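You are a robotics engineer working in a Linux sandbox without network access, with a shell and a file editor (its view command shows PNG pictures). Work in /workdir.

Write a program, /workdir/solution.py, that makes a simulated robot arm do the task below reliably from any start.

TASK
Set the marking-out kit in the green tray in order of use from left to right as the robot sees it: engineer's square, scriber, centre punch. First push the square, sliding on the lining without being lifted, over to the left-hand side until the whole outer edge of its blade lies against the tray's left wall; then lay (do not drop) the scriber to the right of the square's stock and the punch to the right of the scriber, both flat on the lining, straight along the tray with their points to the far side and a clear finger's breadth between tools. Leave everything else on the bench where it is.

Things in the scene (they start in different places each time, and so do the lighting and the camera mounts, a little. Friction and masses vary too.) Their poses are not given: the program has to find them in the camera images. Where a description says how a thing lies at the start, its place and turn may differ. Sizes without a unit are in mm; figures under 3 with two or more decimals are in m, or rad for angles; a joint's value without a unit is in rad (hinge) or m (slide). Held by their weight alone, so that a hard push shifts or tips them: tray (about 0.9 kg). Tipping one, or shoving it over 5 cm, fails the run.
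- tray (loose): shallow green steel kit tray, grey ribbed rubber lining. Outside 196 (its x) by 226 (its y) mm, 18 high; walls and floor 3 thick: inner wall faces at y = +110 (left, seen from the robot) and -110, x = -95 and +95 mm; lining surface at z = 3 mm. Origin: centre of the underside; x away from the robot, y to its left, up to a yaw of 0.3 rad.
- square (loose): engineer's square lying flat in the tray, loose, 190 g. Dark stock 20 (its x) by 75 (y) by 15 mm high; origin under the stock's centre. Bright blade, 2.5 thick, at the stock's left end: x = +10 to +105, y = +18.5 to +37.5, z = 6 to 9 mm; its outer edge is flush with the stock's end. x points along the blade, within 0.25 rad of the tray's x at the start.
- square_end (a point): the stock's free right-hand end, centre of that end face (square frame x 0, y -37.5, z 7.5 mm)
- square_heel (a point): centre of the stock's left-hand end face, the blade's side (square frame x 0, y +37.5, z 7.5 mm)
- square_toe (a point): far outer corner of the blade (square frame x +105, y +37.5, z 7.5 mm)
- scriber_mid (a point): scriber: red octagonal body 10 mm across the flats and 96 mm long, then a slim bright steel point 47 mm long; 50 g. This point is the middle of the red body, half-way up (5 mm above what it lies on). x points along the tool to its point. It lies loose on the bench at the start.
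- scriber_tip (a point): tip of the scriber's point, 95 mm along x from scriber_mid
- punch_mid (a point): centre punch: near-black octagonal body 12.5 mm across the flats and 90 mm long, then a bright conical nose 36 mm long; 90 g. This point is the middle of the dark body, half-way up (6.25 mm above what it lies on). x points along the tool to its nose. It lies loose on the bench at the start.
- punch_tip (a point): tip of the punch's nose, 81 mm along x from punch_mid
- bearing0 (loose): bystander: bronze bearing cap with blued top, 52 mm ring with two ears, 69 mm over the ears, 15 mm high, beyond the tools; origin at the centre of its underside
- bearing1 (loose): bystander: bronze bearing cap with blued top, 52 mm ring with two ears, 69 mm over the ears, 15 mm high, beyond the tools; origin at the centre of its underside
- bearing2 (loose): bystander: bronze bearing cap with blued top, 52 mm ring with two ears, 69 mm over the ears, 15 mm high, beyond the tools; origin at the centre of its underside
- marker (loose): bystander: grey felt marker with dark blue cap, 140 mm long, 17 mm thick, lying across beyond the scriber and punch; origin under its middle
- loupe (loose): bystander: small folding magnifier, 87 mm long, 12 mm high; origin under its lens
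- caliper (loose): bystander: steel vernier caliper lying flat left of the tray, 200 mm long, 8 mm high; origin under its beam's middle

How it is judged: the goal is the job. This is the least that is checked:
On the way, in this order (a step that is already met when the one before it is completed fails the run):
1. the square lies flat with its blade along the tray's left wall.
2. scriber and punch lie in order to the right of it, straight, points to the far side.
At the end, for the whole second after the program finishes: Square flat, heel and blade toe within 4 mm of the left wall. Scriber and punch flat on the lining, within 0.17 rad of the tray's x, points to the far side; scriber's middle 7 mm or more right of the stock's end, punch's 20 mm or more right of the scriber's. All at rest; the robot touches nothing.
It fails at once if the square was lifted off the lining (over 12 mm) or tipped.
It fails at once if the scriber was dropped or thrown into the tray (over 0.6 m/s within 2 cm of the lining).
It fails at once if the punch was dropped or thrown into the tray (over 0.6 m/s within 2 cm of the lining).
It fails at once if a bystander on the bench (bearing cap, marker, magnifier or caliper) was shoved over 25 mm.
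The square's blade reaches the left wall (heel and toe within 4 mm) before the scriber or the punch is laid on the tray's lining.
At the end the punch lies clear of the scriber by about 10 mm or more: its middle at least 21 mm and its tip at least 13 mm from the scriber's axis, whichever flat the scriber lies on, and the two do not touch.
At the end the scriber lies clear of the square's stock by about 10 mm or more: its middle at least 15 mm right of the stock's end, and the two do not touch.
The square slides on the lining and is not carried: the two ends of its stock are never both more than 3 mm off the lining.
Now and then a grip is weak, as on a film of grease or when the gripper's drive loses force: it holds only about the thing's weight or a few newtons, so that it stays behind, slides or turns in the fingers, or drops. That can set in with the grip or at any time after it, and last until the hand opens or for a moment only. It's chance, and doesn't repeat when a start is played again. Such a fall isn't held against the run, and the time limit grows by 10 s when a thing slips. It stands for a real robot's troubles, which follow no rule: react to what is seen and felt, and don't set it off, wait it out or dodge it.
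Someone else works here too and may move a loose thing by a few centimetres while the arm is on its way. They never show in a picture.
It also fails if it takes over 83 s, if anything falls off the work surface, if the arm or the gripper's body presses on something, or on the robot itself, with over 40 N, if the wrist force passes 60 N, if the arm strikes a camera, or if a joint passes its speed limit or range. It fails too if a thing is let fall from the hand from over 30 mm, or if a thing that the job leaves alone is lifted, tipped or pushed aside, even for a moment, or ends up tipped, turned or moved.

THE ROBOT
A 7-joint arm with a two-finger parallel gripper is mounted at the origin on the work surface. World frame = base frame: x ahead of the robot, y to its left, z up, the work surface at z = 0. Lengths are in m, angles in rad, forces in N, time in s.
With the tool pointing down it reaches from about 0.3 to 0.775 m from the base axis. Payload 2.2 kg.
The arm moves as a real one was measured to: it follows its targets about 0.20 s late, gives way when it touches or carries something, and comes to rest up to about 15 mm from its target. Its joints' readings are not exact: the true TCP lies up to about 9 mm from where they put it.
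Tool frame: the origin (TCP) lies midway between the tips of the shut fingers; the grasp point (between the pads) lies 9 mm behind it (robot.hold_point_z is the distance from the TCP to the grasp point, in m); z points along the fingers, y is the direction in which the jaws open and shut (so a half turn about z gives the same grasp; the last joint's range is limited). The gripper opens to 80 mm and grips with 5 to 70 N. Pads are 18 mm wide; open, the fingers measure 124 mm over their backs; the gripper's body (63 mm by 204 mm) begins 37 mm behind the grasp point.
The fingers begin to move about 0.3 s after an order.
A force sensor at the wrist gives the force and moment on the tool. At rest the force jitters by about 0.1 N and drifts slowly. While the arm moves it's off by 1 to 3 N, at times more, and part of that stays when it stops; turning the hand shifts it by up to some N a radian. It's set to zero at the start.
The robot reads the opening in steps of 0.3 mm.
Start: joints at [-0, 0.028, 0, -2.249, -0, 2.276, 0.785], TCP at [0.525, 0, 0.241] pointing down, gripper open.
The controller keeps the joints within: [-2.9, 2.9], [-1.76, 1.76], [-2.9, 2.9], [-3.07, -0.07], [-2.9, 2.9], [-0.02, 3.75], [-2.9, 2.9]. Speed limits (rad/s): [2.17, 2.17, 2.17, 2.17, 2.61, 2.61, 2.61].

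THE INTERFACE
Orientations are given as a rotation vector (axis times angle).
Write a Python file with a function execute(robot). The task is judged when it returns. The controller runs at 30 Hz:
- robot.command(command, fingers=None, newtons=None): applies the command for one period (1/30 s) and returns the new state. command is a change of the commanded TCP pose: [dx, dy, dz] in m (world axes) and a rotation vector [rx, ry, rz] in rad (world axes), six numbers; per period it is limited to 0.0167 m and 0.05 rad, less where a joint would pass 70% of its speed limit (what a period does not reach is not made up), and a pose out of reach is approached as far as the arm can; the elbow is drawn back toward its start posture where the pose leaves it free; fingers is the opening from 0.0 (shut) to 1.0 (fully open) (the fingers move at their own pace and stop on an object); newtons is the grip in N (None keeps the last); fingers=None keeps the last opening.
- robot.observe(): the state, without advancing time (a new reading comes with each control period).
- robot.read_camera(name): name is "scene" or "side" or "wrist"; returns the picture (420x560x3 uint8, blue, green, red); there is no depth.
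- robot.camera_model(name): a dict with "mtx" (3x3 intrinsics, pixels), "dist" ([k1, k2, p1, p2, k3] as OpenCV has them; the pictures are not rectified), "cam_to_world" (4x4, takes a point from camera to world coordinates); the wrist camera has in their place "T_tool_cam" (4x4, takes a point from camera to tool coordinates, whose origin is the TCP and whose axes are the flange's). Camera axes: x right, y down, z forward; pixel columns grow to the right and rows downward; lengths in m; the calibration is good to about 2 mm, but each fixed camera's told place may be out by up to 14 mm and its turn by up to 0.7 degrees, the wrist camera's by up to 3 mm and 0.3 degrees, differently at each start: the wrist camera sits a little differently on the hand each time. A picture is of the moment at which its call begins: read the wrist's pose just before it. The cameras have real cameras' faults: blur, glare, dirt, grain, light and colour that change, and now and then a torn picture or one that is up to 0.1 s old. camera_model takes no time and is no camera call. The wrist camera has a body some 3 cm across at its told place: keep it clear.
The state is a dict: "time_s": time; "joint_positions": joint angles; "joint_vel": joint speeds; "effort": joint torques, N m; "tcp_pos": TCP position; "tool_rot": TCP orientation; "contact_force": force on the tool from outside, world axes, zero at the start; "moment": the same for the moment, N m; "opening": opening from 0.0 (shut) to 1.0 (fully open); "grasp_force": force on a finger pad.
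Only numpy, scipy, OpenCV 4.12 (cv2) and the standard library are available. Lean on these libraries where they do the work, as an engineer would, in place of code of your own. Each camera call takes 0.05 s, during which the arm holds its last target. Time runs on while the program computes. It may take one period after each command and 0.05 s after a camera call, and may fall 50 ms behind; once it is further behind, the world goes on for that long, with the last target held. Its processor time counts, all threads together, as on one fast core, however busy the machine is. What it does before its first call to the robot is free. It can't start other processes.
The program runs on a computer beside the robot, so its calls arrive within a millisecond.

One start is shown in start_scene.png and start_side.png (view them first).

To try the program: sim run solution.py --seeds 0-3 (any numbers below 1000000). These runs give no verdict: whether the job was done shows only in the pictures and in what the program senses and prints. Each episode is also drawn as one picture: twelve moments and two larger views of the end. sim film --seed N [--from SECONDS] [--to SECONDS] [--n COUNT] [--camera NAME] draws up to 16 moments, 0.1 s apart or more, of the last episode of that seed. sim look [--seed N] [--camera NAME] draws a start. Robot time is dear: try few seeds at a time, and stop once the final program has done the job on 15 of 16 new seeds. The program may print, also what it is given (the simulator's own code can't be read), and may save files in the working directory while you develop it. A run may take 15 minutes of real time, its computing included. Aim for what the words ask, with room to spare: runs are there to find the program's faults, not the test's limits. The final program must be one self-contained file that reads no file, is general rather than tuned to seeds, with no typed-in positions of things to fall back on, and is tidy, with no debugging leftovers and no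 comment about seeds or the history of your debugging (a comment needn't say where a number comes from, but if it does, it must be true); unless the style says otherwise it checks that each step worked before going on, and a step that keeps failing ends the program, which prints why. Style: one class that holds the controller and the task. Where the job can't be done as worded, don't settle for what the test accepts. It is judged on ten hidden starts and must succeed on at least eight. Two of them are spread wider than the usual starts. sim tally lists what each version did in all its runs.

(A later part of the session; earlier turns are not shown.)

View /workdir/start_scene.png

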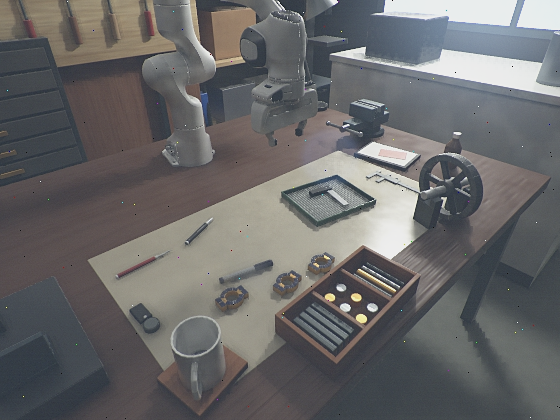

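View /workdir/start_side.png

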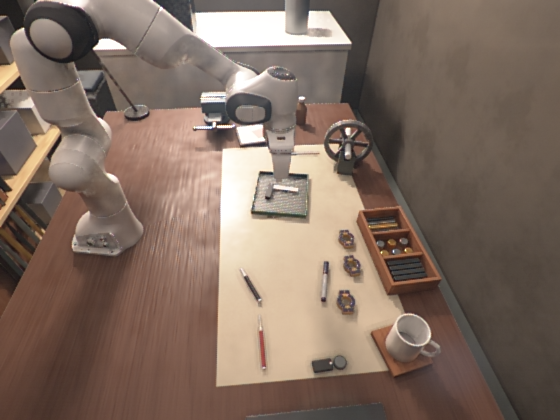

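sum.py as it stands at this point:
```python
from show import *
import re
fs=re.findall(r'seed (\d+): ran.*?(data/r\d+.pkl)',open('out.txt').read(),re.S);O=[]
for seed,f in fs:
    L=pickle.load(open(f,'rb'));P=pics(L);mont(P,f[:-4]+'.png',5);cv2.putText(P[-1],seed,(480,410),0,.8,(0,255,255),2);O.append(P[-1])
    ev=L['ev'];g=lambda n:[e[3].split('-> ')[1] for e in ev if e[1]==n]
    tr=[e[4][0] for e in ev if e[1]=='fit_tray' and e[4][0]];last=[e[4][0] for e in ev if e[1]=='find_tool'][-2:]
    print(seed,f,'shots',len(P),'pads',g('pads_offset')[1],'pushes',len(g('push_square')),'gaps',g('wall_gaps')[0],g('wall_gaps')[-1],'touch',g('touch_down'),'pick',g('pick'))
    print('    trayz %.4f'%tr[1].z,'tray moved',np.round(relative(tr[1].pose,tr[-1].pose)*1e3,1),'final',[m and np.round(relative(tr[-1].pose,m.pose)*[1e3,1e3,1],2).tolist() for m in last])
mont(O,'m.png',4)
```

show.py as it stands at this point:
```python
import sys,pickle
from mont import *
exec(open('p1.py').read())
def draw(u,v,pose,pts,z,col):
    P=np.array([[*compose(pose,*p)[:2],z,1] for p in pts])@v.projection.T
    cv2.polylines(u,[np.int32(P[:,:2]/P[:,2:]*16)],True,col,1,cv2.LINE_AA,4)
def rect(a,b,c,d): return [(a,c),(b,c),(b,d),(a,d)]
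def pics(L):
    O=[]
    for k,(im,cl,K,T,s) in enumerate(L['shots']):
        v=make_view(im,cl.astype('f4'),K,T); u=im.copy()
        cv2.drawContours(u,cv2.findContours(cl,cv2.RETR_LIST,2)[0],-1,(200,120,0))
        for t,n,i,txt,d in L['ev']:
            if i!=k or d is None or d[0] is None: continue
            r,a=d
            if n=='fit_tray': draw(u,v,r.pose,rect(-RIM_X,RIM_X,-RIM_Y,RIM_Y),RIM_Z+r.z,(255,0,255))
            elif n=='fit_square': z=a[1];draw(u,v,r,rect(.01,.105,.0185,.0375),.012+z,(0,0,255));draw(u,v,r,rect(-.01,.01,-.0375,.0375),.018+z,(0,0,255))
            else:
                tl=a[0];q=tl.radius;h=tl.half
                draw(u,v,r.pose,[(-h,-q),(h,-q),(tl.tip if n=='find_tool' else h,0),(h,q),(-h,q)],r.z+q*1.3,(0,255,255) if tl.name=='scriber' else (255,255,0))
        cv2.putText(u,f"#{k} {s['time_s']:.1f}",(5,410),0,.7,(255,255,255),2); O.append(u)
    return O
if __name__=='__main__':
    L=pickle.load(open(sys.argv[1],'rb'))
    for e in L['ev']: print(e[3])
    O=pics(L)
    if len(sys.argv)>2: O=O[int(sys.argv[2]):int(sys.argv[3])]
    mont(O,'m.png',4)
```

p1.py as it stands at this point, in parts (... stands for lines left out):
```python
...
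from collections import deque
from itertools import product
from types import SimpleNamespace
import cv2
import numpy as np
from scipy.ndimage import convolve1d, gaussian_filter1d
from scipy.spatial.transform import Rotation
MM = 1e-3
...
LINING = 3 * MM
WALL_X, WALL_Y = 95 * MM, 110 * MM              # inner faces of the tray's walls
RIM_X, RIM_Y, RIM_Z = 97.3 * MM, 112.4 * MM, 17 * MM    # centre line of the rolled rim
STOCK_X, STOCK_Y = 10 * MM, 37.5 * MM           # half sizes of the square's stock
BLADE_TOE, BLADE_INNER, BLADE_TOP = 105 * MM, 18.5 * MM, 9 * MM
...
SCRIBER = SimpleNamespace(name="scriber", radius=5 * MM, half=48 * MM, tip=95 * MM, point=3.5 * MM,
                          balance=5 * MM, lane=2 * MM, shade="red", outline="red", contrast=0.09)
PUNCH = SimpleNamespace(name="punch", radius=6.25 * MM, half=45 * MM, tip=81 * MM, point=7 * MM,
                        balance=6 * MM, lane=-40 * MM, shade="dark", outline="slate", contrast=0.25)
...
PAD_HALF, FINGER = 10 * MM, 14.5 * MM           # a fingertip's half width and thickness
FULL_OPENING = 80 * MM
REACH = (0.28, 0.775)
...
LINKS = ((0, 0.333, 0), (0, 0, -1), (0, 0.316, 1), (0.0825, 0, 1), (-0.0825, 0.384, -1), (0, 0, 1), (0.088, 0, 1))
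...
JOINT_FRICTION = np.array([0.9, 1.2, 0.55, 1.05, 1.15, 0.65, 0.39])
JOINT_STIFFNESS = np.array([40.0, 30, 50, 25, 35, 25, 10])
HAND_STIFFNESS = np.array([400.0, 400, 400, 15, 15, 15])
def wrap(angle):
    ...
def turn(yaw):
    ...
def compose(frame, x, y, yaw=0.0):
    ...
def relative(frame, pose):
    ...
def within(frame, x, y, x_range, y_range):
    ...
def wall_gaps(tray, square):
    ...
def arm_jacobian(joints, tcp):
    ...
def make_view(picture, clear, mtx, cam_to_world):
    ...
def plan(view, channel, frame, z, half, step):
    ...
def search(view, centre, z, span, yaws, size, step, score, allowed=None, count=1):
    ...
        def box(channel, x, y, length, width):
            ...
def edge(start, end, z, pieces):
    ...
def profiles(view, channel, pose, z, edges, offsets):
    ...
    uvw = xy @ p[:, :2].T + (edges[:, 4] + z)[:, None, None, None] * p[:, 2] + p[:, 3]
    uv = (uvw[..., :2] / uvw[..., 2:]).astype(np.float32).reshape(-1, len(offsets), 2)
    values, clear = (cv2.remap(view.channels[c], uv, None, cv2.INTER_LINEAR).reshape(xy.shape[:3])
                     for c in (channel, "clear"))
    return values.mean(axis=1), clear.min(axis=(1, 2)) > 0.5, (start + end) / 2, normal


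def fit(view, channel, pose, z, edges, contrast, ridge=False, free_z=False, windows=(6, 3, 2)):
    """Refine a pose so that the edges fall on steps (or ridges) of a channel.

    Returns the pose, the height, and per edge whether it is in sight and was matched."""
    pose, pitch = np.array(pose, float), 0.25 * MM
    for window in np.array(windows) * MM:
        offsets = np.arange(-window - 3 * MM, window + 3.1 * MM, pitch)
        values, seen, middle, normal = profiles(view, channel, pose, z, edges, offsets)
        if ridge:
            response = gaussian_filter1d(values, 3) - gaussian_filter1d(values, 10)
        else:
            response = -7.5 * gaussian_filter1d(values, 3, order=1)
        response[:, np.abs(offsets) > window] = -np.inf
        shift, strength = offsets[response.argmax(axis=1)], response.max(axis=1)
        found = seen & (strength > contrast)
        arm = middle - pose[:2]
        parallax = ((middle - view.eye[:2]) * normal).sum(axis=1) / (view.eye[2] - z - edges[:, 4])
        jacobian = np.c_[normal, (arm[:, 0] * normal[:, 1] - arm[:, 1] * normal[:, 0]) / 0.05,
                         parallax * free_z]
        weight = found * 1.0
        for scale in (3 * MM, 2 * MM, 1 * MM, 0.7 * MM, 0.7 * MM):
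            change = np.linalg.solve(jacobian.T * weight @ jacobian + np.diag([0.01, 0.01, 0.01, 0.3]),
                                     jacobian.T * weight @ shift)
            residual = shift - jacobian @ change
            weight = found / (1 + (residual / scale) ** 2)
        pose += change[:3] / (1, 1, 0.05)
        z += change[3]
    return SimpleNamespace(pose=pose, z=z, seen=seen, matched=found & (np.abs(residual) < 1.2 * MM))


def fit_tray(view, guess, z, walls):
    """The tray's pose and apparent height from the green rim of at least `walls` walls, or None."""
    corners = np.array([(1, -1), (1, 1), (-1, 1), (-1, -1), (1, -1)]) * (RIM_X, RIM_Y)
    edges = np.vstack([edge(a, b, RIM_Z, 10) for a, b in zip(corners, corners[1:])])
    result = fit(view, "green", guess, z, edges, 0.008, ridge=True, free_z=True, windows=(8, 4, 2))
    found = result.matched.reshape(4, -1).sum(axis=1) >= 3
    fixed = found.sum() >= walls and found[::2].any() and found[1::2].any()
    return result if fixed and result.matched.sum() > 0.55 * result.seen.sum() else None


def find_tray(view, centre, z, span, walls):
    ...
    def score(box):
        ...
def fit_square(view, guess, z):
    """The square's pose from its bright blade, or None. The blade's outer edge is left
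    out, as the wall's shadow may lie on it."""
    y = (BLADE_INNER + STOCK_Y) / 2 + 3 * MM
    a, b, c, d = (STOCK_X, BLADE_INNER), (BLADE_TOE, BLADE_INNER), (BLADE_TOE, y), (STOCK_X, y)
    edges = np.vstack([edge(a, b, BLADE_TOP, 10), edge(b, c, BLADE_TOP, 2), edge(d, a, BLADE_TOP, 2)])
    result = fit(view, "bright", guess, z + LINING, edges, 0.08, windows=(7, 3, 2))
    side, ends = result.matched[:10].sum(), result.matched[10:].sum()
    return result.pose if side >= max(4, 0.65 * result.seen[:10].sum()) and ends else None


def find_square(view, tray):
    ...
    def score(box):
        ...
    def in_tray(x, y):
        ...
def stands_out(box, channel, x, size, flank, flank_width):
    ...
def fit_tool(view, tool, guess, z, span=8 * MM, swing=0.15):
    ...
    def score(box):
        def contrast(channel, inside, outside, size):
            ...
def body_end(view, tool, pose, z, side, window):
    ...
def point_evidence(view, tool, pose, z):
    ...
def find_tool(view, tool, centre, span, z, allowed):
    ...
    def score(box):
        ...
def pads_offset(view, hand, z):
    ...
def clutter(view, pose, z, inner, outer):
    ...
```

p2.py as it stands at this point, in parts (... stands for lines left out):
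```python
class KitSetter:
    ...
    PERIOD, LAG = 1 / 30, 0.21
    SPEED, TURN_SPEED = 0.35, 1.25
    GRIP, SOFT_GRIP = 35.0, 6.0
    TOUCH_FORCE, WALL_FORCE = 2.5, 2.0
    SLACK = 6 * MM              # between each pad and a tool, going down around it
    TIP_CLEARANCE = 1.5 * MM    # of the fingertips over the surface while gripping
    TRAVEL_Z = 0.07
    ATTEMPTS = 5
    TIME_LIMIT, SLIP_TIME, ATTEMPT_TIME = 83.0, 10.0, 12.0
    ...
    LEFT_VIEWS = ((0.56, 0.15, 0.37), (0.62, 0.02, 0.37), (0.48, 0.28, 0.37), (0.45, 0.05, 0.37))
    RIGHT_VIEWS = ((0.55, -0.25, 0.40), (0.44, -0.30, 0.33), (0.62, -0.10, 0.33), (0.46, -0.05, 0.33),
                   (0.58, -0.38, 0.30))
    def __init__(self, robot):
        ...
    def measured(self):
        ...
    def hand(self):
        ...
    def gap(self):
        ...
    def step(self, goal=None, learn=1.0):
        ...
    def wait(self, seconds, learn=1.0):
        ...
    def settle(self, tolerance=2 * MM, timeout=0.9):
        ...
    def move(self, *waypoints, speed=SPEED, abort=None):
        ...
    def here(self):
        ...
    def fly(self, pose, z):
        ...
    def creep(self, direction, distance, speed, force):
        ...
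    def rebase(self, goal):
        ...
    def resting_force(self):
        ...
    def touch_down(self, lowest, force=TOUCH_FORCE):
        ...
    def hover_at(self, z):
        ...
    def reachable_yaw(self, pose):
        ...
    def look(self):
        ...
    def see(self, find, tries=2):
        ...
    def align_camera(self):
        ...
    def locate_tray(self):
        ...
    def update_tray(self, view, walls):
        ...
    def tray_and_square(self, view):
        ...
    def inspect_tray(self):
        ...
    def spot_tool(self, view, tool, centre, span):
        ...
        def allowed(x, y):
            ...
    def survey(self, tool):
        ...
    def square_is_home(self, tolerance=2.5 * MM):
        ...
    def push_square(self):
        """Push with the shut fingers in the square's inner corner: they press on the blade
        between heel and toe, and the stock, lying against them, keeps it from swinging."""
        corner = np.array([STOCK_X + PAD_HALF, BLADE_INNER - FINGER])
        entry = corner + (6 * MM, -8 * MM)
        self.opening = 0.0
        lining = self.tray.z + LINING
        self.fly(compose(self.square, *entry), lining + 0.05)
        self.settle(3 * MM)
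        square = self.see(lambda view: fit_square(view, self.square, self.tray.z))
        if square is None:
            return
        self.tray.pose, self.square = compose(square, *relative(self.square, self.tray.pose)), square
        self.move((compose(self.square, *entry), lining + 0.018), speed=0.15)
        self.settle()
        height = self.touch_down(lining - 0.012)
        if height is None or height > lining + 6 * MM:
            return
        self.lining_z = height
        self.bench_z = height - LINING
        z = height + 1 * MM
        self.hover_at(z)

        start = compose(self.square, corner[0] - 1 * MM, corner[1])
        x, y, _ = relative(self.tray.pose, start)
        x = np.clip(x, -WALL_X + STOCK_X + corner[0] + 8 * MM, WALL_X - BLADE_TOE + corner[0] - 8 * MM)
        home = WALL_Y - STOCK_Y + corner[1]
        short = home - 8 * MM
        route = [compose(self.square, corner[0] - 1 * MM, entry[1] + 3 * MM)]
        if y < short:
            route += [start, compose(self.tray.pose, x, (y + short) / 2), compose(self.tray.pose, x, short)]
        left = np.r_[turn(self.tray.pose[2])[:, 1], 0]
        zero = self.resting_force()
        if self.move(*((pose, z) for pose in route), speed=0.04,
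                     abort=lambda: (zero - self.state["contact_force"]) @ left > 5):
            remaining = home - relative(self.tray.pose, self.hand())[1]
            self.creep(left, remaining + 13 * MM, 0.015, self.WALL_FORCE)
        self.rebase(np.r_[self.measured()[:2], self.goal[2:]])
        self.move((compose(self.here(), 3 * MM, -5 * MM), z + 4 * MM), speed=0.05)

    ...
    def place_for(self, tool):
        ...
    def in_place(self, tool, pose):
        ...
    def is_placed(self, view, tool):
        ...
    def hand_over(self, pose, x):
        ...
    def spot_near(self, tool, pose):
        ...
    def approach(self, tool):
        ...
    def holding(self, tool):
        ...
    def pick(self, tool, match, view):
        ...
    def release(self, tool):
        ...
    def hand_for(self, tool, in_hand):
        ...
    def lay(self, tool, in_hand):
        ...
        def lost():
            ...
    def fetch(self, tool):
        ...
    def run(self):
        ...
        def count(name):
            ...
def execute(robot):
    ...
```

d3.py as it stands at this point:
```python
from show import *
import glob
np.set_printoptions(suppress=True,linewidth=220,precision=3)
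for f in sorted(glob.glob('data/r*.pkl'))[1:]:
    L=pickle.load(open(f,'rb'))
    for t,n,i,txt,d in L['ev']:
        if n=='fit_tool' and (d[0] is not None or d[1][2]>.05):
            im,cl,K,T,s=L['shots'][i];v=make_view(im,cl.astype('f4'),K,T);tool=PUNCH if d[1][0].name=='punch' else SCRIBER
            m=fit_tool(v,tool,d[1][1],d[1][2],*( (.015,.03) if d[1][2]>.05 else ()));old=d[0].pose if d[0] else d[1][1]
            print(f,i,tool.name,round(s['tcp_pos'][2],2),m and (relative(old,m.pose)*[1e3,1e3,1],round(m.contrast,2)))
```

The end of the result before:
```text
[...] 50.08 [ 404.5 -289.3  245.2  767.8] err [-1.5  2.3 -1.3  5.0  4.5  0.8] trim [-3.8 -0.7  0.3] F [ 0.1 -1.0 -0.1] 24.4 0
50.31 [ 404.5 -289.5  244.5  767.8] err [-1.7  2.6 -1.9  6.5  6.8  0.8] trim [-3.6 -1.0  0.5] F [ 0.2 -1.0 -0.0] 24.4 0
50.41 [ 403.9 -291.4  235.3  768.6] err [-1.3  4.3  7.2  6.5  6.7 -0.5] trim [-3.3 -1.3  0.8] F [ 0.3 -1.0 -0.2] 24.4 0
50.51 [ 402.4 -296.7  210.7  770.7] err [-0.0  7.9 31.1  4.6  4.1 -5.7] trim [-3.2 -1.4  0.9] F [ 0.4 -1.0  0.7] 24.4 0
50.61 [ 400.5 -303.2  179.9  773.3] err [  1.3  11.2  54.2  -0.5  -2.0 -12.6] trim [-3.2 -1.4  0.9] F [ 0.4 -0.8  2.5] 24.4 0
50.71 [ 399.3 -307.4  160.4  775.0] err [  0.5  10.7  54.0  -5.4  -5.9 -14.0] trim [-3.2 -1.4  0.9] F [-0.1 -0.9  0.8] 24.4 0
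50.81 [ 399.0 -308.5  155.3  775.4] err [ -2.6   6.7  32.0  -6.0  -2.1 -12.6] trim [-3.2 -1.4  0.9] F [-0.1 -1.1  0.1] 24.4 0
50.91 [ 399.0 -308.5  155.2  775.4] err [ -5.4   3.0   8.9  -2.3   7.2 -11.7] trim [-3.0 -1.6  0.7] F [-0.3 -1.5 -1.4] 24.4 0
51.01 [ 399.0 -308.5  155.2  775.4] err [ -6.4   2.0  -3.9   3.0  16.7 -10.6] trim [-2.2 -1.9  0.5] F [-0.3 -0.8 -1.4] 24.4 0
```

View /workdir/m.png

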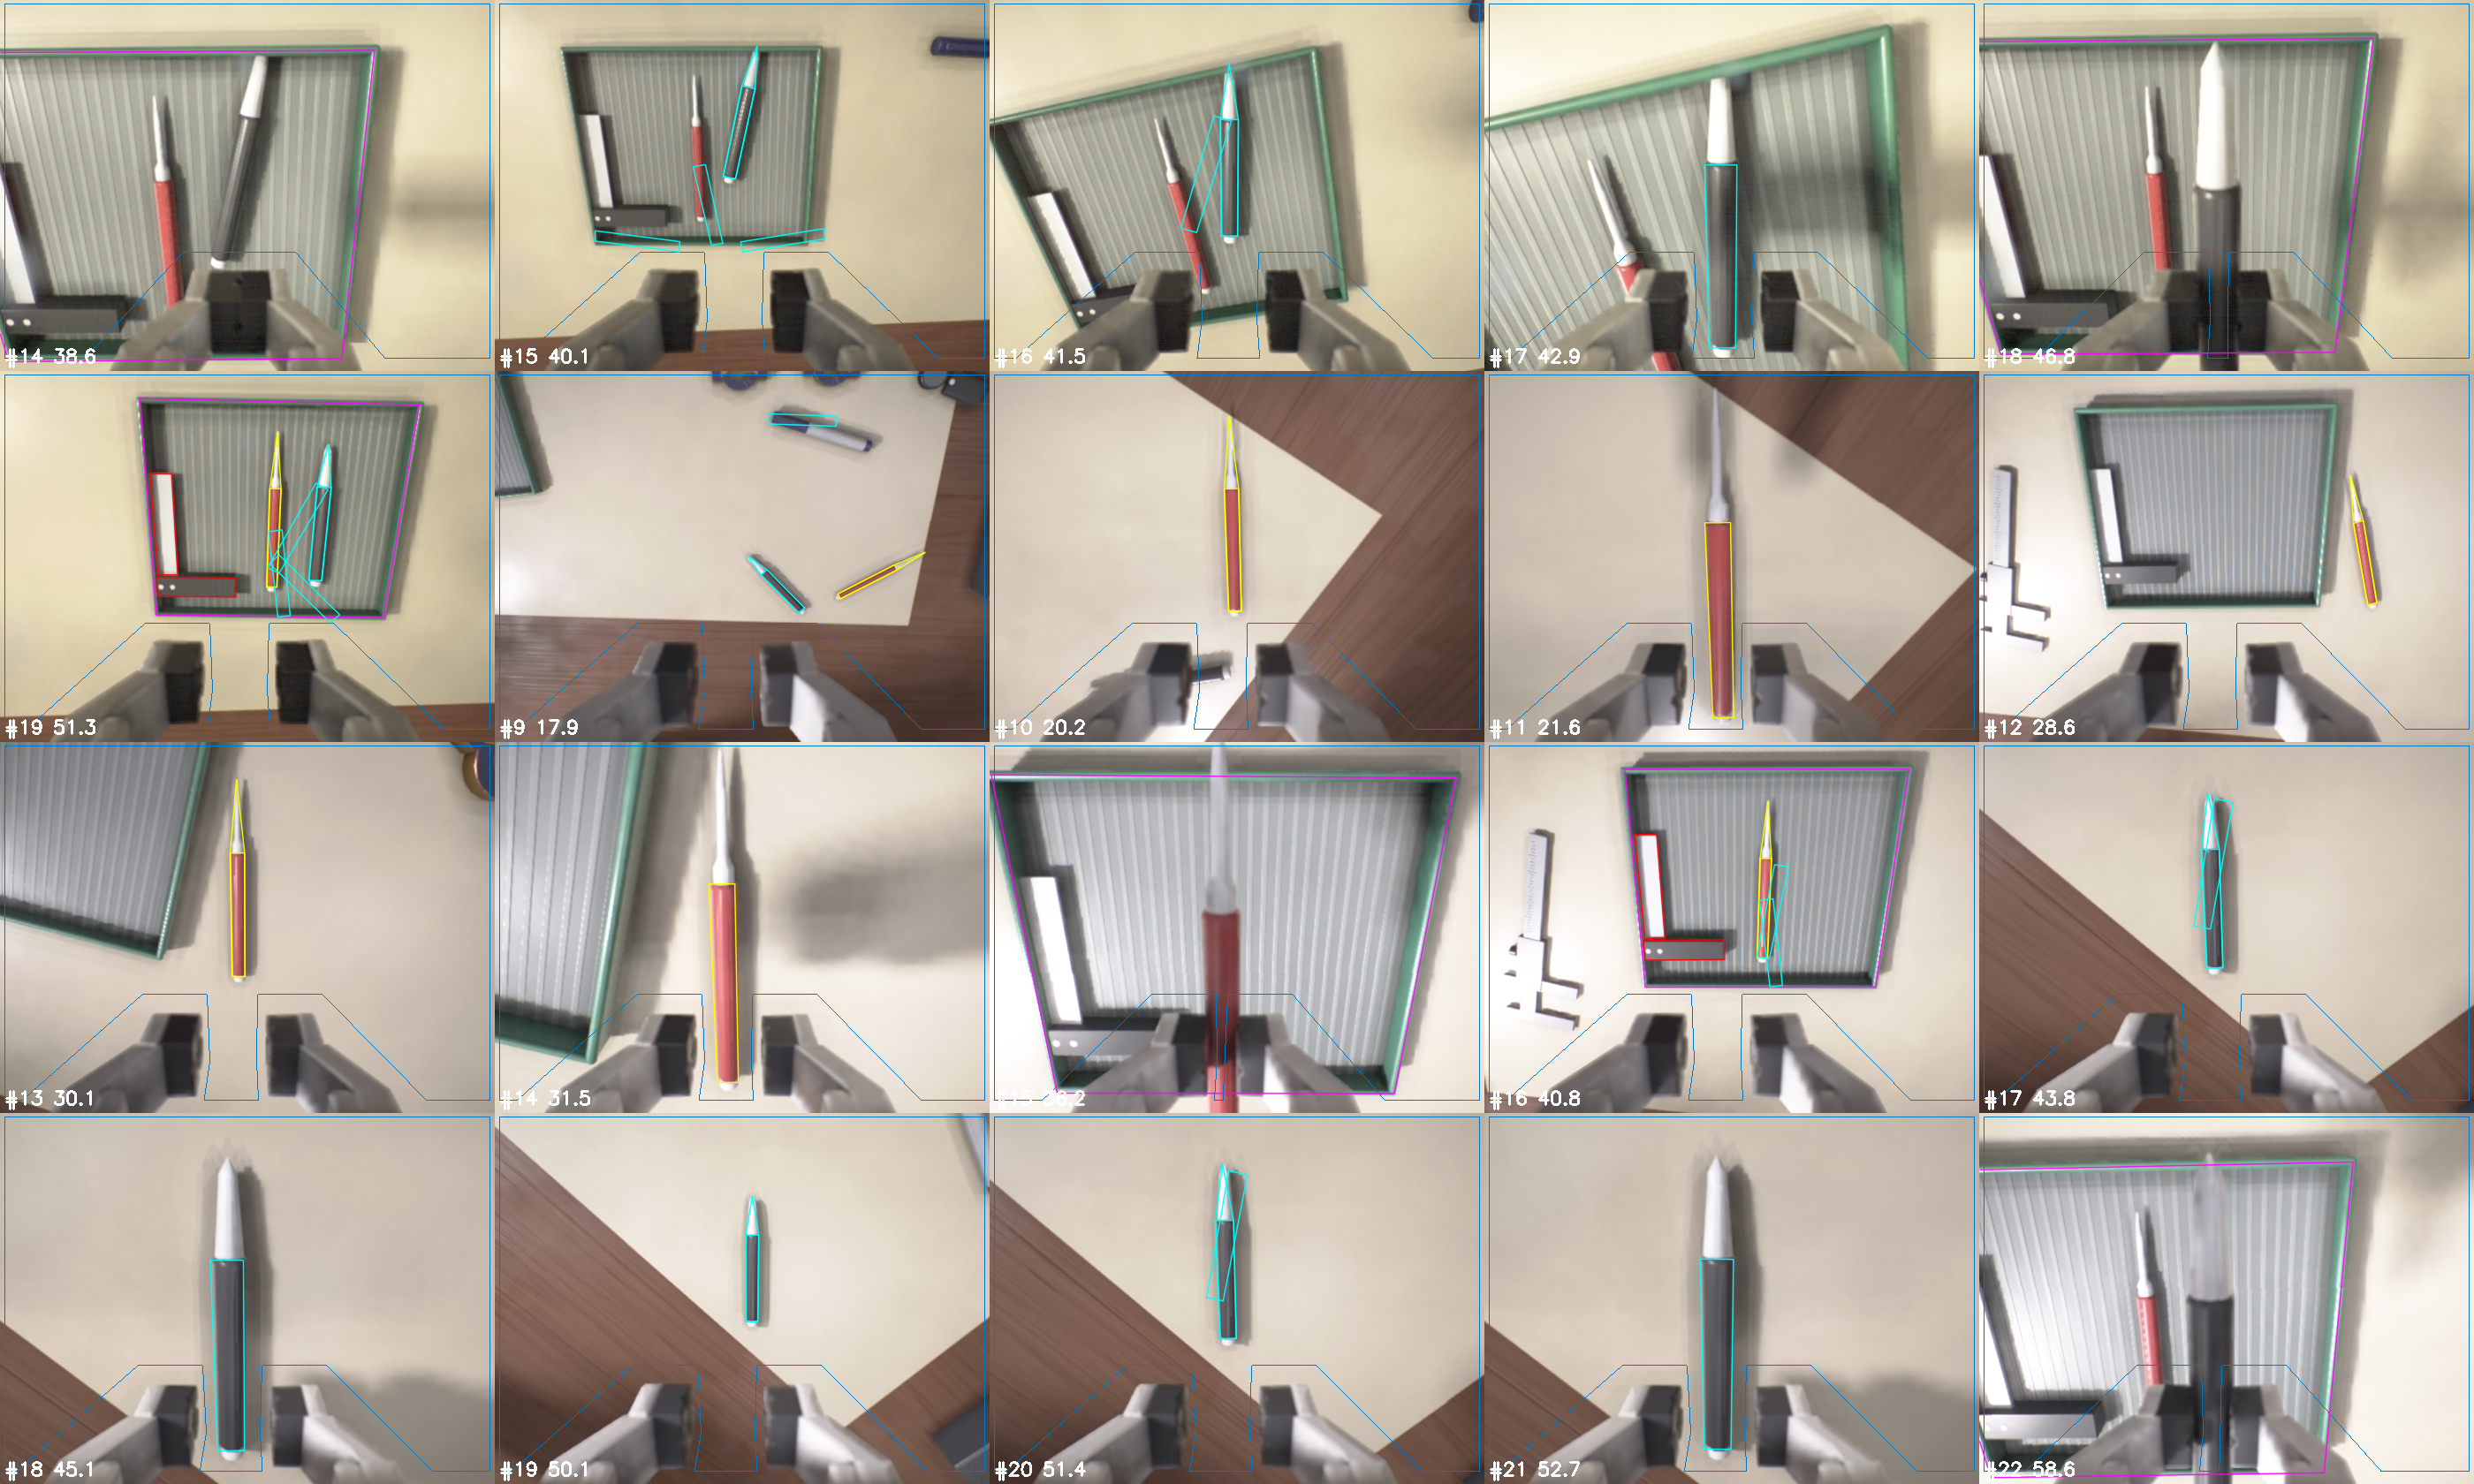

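```bash
cd /workdir; head -16 ev.txt; cat > inj2.py <<'E'

# forced pivot (development only): grip far off balance, then slacken for a while
_I=dict(on=False,n=0)
PUNCH.balance=-0.03;SCRIBER.balance=0.03
_lay=KitSetter.lay
def _lay2(self,tool,ih):
    _I['n']=50;return _lay(self,tool,ih)
KitSetter.lay=_lay2
_st2=KitSetter.step
def _step2(self,*a,**k):
    o,n=self.opening,self.newtons
    if _I['n']>0: _I['n']-=1;self.newtons=5.0
    _st2(self,*a,**k);self.newtons=n
KitSetter.step=_step2
E
cat trial.py inj2.py > inj_38.py; sim run inj_38.py --seeds 38 | tee out.txt; python3 sum.py; f=$(grep -o 'data/r.*pkl' out.txt); python3 show.py $f 6 22 | grep -E 'pick|lay|touch|hand_for'
```

View /workdir/m.png

```text
  1.37 #0 fit_tray  -> {pose=[0.6339, 0.1699, 0.1172] z=0.0005 seen=26 matched=26}
  1.42 #1 pads_offset  -> -0.0003
  1.47 #2 pads_offset  -> -0.0003
  1.52 #3 pads_offset  -> -0.0003
  3.00 #4 fit_tray  -> {pose=[0.6308, 0.1738, 0.1281] z=0.0034 seen=34 matched=33}
  3.00 #4 fit_square  -> None
  3.15 #5 fit_tray  -> {pose=[0.631, 0.1735, 0.1282] z=0.0035 seen=34 matched=33}
  3.15 #5 fit_square  -> None
  4.40 #6 fit_tray  -> {pose=[0.6314, 0.1722, 0.1196] z=0.0001 seen=40 matched=40}
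  4.40 #6 fit_square  -> [0.5885, 0.1134, -0.0998]
  6.02 #7 fit_square  -> [0.5831, 0.1214, -0.081]
  8.30 #7 creep  -> True
  8.30 #7 touch_down  -> 0.0082
 13.63 #7 creep  -> True
 14.13 #7 push_square  -> None
 15.63 #8 fit_tray  -> {pose=[0.6307, 0.1767, 0.1281] z=-0.0006 seen=40 matched=33}
seed 38: ran (50.23 s, 0.68 s of it while the program computed)
  peaks (forces smoothed over 0.04 s; joint_speed as a share of its limit): {'wrist_N': 7.23, 'joint_speed': 0.54}; upsets: ['scriber was moved 34 mm at 16.8 s']
  printed:
    The kit is set out.
    data/r2192435.pkl
seed 38 drawn, picture: /workdir/pics/film_14_38.png
1 run
38 data/r2192435.pkl shots 17 pads -0.0018 pushes 1 gaps [0.0006, -0.0005] [0.0008, -0.0001] touch ['0.0076', '0.0051', '0.0087', '0.0060', '0.0084'] pick ['[-0.028, -0.0, 0.0]', '[-0.03, -0.0, -3.1416]']
    trayz 0.0056 tray moved [ 0.1  0.6 -1.1] final [[-19.47, 0.53, 0.01], [-15.44, -40.01, -0.01]]
  7.00 #5 touch_down  -> 0.0076
 22.08 #10 touch_down  -> 0.0051
 22.72 #10 pick scriber -> [-0.028, -0.0, 0.0]
 22.72 #10 hand_for scriber -> [0.5784, 0.0209, 0.0804]
 25.52 #11 hand_for scriber -> [0.5762, 0.0245, 0.0879]
 28.50 #11 touch_down  -> 0.0087
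 29.07 #11 lay scriber -> True
 36.83 #14 touch_down  -> 0.0060
 37.47 #14 pick punch -> [-0.03, -0.0, -3.1416]
 37.47 #14 hand_for punch -> [0.5297, -0.0251, 3.2217]
 41.47 #15 hand_for punch -> [0.5304, -0.0196, 3.2362]
 44.58 #15 touch_down  -> 0.0084
 45.15 #15 lay punch -> True
```

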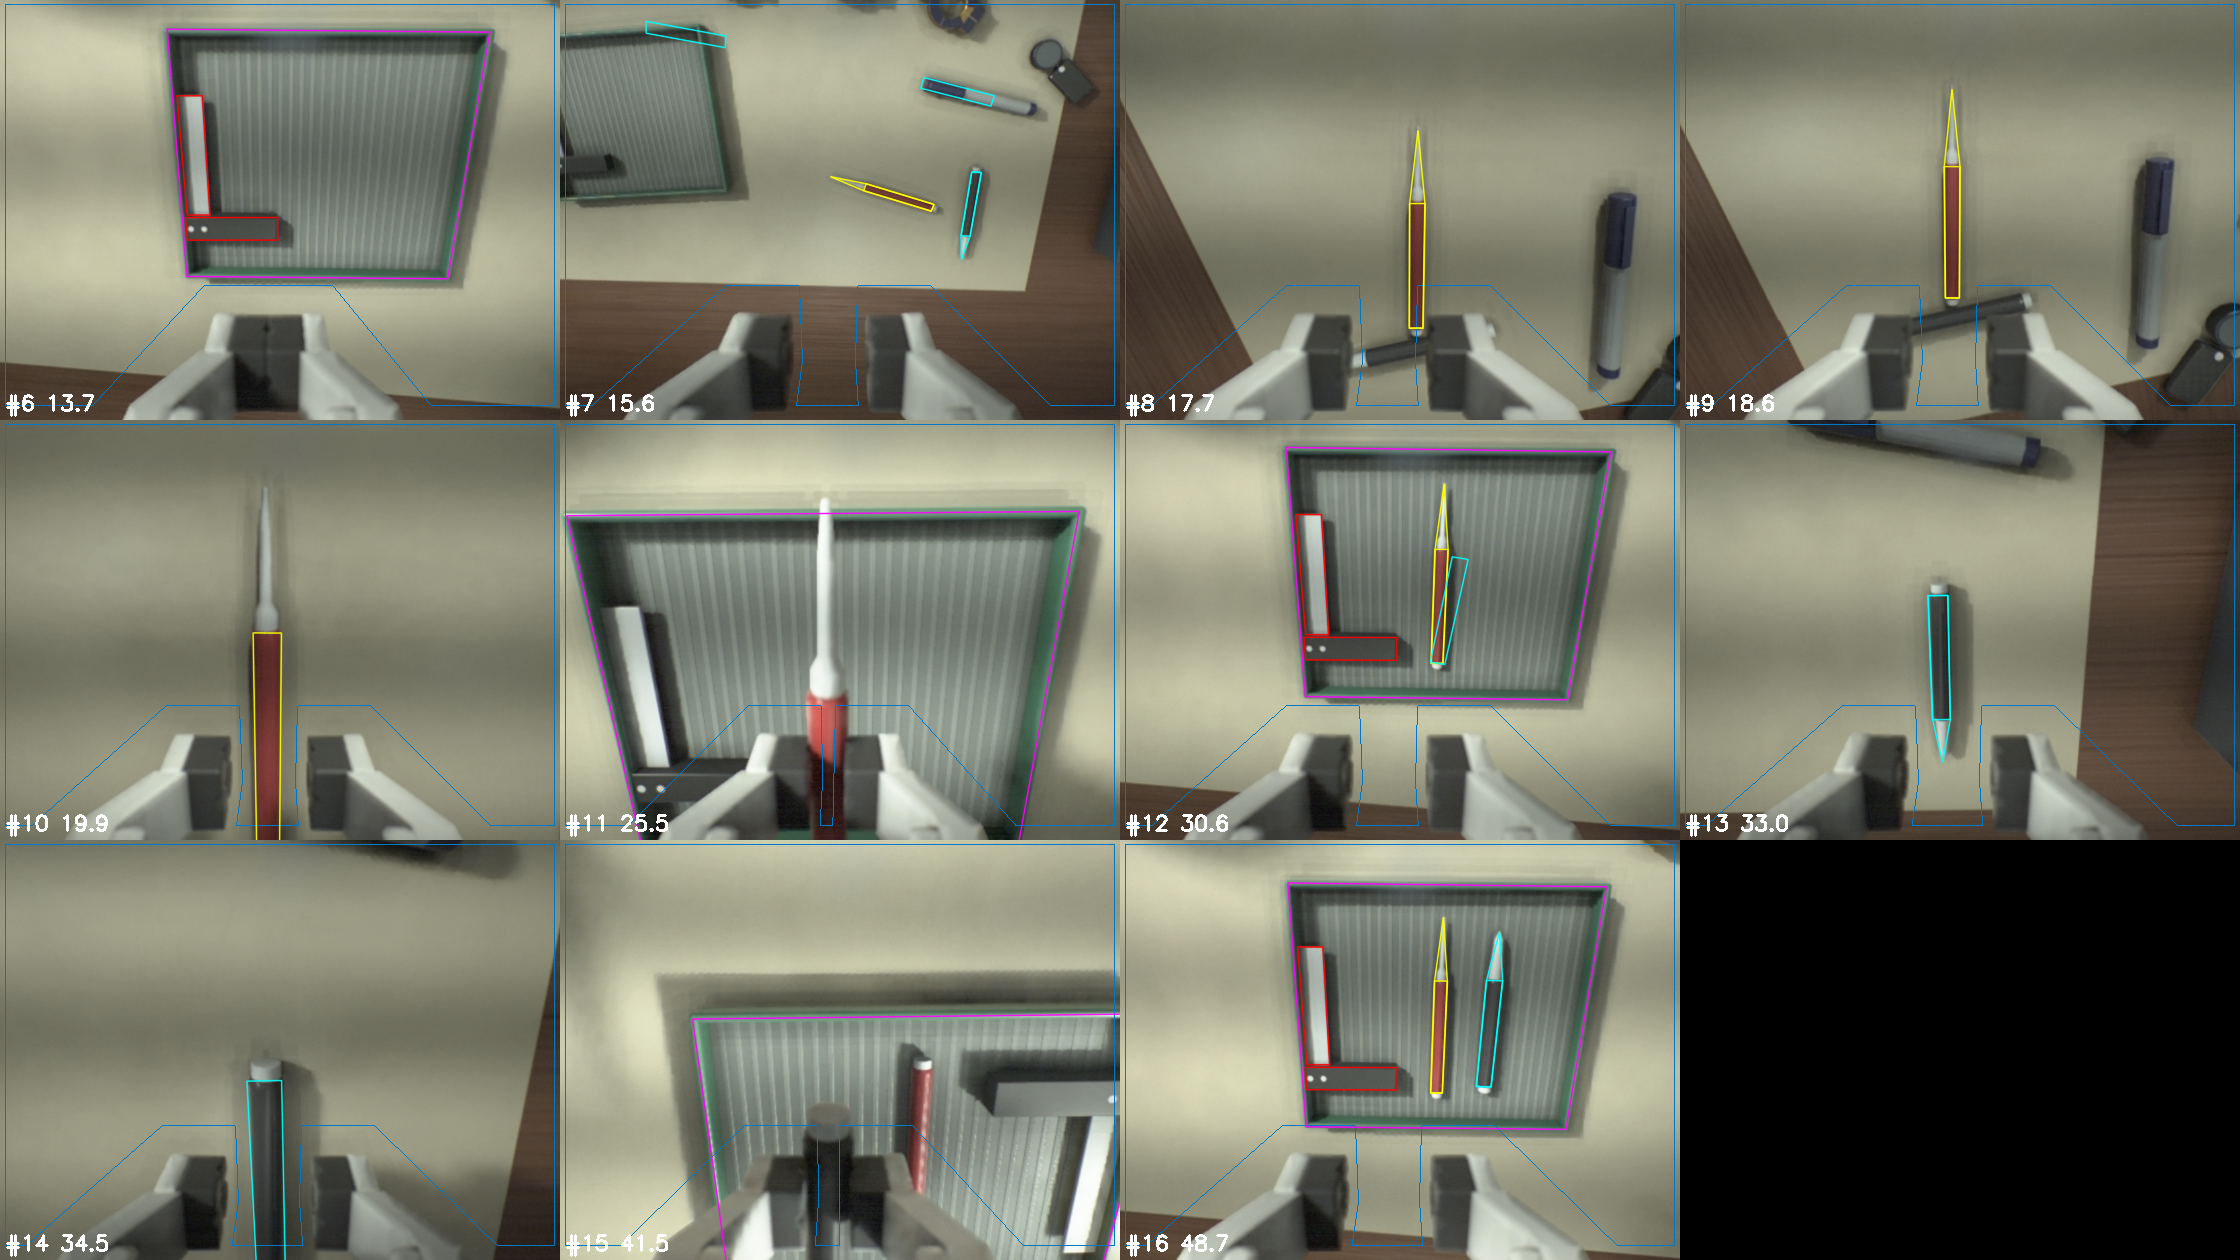

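```bash
cd /workdir; python3 show.py data/r2190845.pkl 4 9 >/dev/null; cat > d6.py <<'E'
from show import *
import show
L=pickle.load(open('data/r2190845.pkl','rb'))
of=show.fit
def ft(*a,**k):
    r=of(*a,**k);print(a[2],r.pose,r.matched*1,r.seen*1);return r
show.fit=ft
for t,n,i,txt,d in L['ev'][:9]:
    if n=='fit_tray':
        im,cl,K,T,s=L['shots'][i];v=make_view(im,cl.astype('f4'),K,T);find_square(v,d[0])
E
python3 d6.py
```

View /workdir/m.png

```text
[ 0.59119705  0.11203705 -0.08276665] [ 0.59198568  0.11101605 -0.09792832] [1 1 1 1 1 1 1 1 1 1 0 0 1 1] [1 1 1 1 1 1 1 1 1 1 0 0 1 1]
[ 0.58759267  0.11927573 -0.1219402 ] [ 0.58858069  0.11613097 -0.10001539] [1 1 1 1 1 1 1 1 1 1 0 0 0 0] [1 1 1 1 1 1 1 1 1 1 1 1 1 1]
[ 0.58775113  0.11897423 -0.12182723] [ 0.58861936  0.11585447 -0.09925782] [1 1 1 1 1 1 1 1 1 1 0 0 0 0] [1 1 1 1 1 1 1 1 1 1 1 1 1 1]
[ 0.58751071  0.11652618 -0.13038322] [ 0.58853515  0.11343952 -0.09977234] [1 1 1 1 1 1 1 1 1 1 1 1 1 0] [1 1 1 1 1 1 1 1 1 1 1 1 1 1]
```

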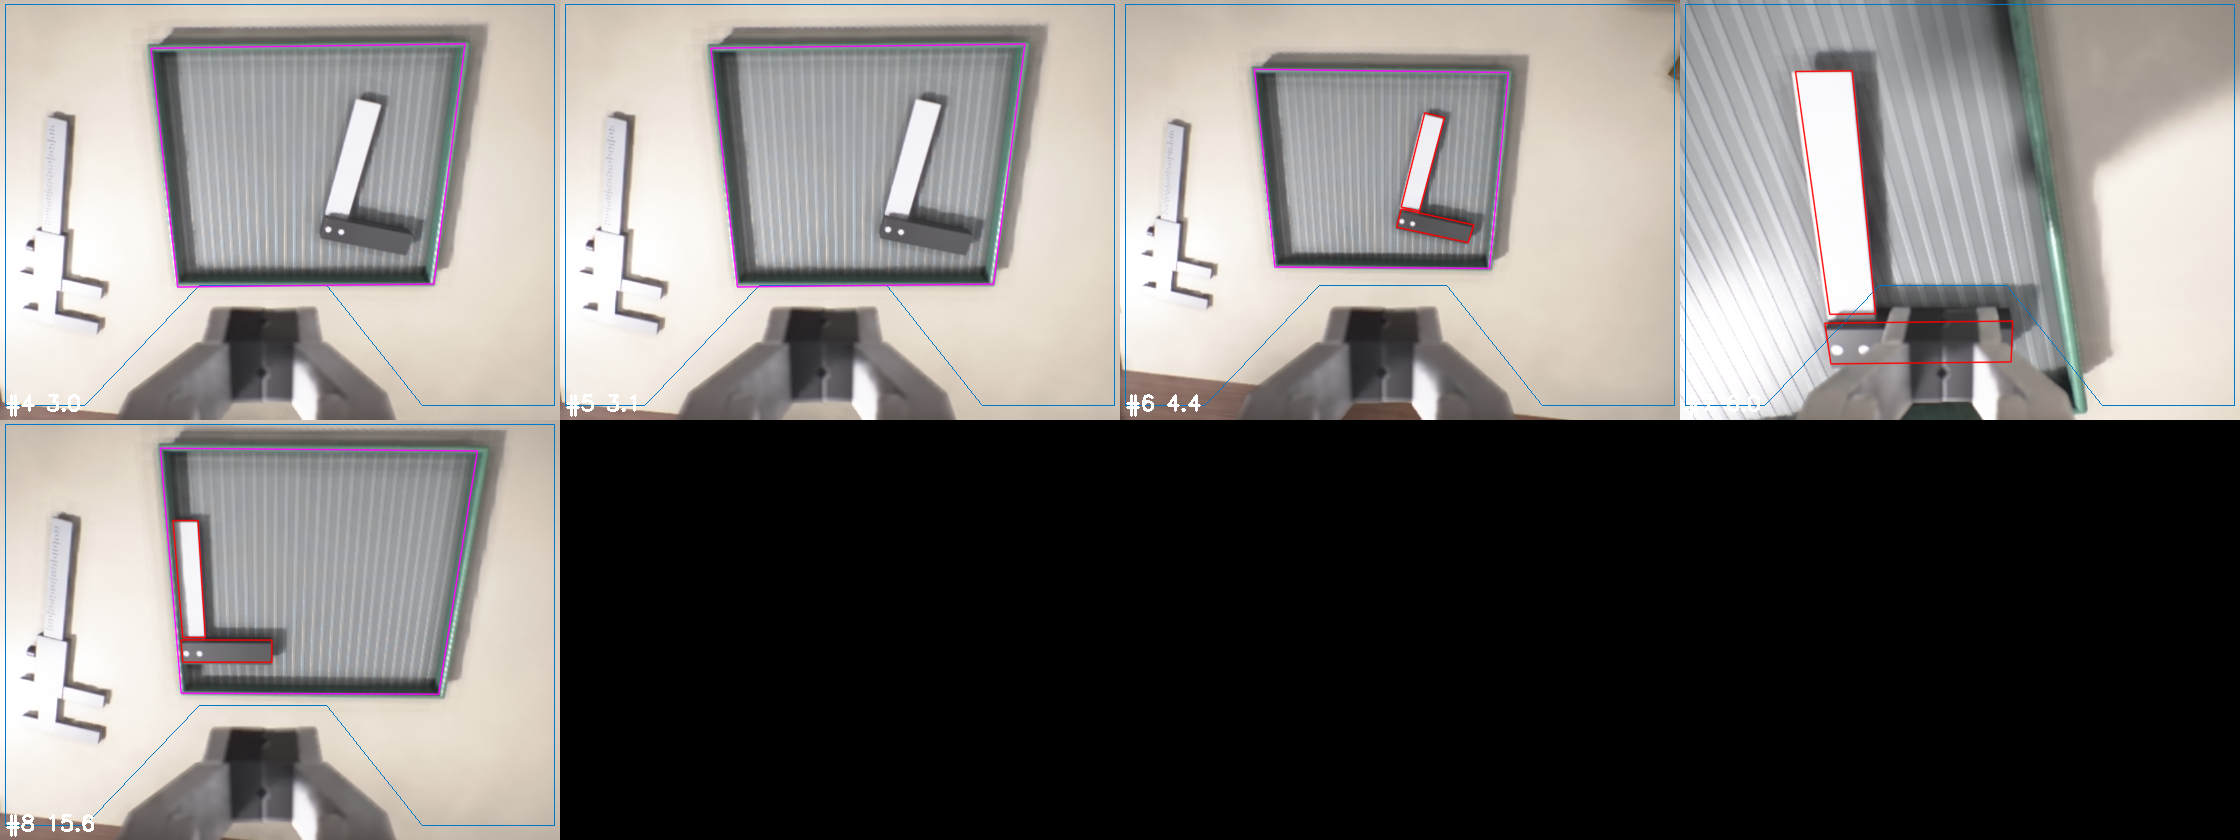

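```bash
cd /workdir; python3 - <<'E'
s=open('p1.py').read()
s=s.replace("def fit(view, channel, pose, z, edges, contrast, ridge=False, free_z=False, windows=(6, 3, 2)):","def fit(view, channel, pose, z, edges, contrast, windows, ridge=False, free_z=False):")
s=s.replace("Returns the pose, the height, and per edge whether it is in sight and was matched.","Returns the pose, the height, and per edge whether it is in sight and its misfit.")
s=s.replace("matched=found & (np.abs(residual) < 1.2 * MM))","misfit=np.where(found, np.abs(residual), np.inf))")
s=s.replace('''    found = result.matched.reshape(4, -1).sum(axis=1) >= 3
''','''    matched = result.misfit < 1.5 * MM
    found = matched.reshape(4, -1).sum(axis=1) >= 3
''').replace("fixed and result.matched.sum() > 0.55","fixed and matched.sum() > 0.5")
s=s.replace("result.matched[:10].sum(), result.matched[10:].sum()","(result.misfit[:10] < 1.2 * MM).sum(), (result.misfit[10:] < 3 * MM).sum()")
open('p1.py','w').write(s)
s=open('p2.py').read()
s=s.replace("height > lining + 6 * MM","height > lining + BLADE_TOP")
open('p2.py','w').write(s)
E
cat > d7.py <<'E'
from show import *
import glob
np.set_printoptions(suppress=True,linewidth=220,precision=1)
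for f in sorted(glob.glob('data/r*.pkl'))[1:]:
    L=pickle.load(open(f,'rb'));touch=[float(e[3].split('-> ')[1]) for e in L['ev'] if e[1]=='touch_down'][0]
    for w in (0,.06,.12):
        o=[];g=[];m=[]
        for t,n,i,txt,d in L['ev']:
            if n=='fit_tray' and d[0] and .19<L['shots'][i][4]['tcp_pos'][2]<.3:
                im,cl,K,T,s=L['shots'][i];v=make_view(im,cl.astype('f4'),K,T);v.channels['green']=v.channels['green']+w*v.channels['bright']
                r=fit_tray(v,d[0].pose+(.002,-.002,.005),.004,3);q=r and find_square(v,r)
                o.append((r.z+.003-touch)*1e3 if r else 99);g.append(wall_gaps(r.pose,q).max()*1e3 if q is not None else 999);m.append(r and (r.misfit<.0015).sum()/r.seen.sum()*100)
        print(f[-8:-4],w,np.array(o[:5]),np.array(g[:5]),np.array(m[:5]))
E
python3 d7.py
```

```text
6692 0 [1.4 2.4 1.8 1.7] [164.    0.9   0.6   0.7] [100.  100.   96.9  96.9]
6692 0.06 [1.4 2.4 1.9 1.7] [164.2   0.9   0.7   0.7] [100.  100.   96.9  96.9]
6692 0.12 [1.4 2.4 2.  1.8] [164.1   1.    0.9   0.9] [100.  100.   96.9  96.9]
9161 0 [1.  0.6 1.3 0.9] [44.4  0.6  0.8  0.8] [100. 100. 100. 100.]
9161 0.06 [1.  0.5 1.3 1. ] [44.5  0.6  0.9  0.8] [100. 100. 100. 100.]
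9161 0.12 [1.  0.6 1.3 1. ] [44.5  0.6  1.   0.8] [100. 100. 100. 100.]
9341 0 [1.4 1.5 1.8 1.2] [96.5  0.5  0.5  0.5] [100. 100. 100. 100.]
9341 0.06 [1.5 1.5 1.8 1.3] [96.6  0.6  0.6  0.5] [100. 100. 100. 100.]
9341 0.12 [1.5 1.6 1.9 1.4] [96.6  0.7  0.6  0.7] [100. 100. 100. 100.]
2477 0 [-2.  -2.  -2.1 -2.1] [85.5  0.6  0.5  0.5] [ 97.1 100.  100.   97.5]
2477 0.06 [-1.8 -1.9 -1.9 -2. ] [85.5  0.8  0.7  0.7] [100.   97.5  97.5  97.5]
2477 0.12 [-1.7 -1.6 -1.6 -1.6] [85.6  1.   0.8  0.9] [97.1 95.  97.5 97.5]
3265 0 [-1.1  0.6  1.1  1.9  0.5] [100.1   0.4   0.3   0.4   0.6] [97.  92.5 97.5 97.1 90. ]
3265 0.06 [1.1 1.2 1.3 1.6 1.4] [99.3  0.8  1.   0.9  1.1] [ 97.  100.  100.   97.1 100. ]
3265 0.12 [1.1 1.2 1.4 1.7 1.6] [99.4  1.1  1.2  1.2  1.4] [ 97.   97.5 100.   97.1 100. ]
7228 0 [1.3 0.9 0.9 0.6] [65.5  0.4  0.6  0.3] [100. 100. 100. 100.]
7228 0.06 [1.  0.8 0.9 0.8] [66.1  1.   1.1  1.1] [100. 100. 100. 100.]
7228 0.12 [1.1 1.  1.1 0.9] [66.3  1.3  1.4  1.4] [100.  100.  100.   97.5]
7301 0 [-1.6 -1.7 -1.3 -1.6] [94.4  0.6  0.9  0.7] [100.  100.   96.9  97. ]
7301 0.06 [-1.6 -1.8 -1.4 -1.4] [94.5  0.7  1.   0.9] [100.   97.5  96.9  96.9]
7301 0.12 [-1.6 -1.7 -1.4 -1.2] [94.6  0.8  1.2  1.1] [100.  100.   96.9  96.9]
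7312 0 [-0.8 -1.7 -1.2 -1.6] [81.8 -0.1 -0.   0.1] [100.   97.5  97.5 100. ]
7312 0.06 [-0.8 -1.5 -1.1 -1.4] [82.3  0.6  0.5  0.7] [100. 100. 100. 100.]
7312 0.12 [-0.7 -1.3 -1.  -1.3] [82.5  0.8  0.8  0.9] [100. 100. 100. 100.]
7315 0 [0.8 0.2 1.5 0.8] [28.1  0.4  0.8  0.5] [100. 100. 100. 100.]
7315 0.06 [0.7 0.3 1.4 0.8] [28.4  0.7  1.   0.9] [100. 100. 100. 100.]
7315 0.12 [0.8 0.6 1.5 0.9] [28.5  1.   1.1  1. ] [100. 100. 100. 100.]
9102 0 [-1.7 -1.8 -1.3 -2.9] [49.2  0.8  0.8  0.8] [97.  97.5 91.2 97.5]
9102 0.06 [-1.5 -1.7 -1.  -2.6] [49.4  0.9  0.9  0.9] [100. 100. 100. 100.]
9102 0.12 [-1.3 -1.4 -0.8 -2.4] [49.5  1.1  1.2  1.2] [100. 100.  97. 100.]
0845 0 [-1.7 -1.7 -5.1 -1.8 -1.8] [149.  149.  149.5   0.1   0.1] [100. 100. 100. 100.  95.]
0845 0.06 [-1.7 -1.7 -4.5 -1.7 -1.7] [149.3 149.3 149.4   0.7   0.9] [100. 100. 100. 100. 100.]
0845 0.12 [-1.5 -1.6 -4.1 -1.6 -1.7] [149.3 149.4 149.4   1.    1.1] [100. 100. 100. 100. 100.]
2435 0 [1.  0.3 1.  1.4] [103.7   0.6   0.6   0.8] [100. 100. 100.  97.]
2435 0.06 [1.1 0.3 1.  1.6] [103.8   0.8   0.7   0.9] [100.  100.  100.   93.9]
2435 0.12 [1.3 0.5 1.2 1.7] [103.8   0.9   0.9   1. ] [100.  100.  100.   93.9]
```

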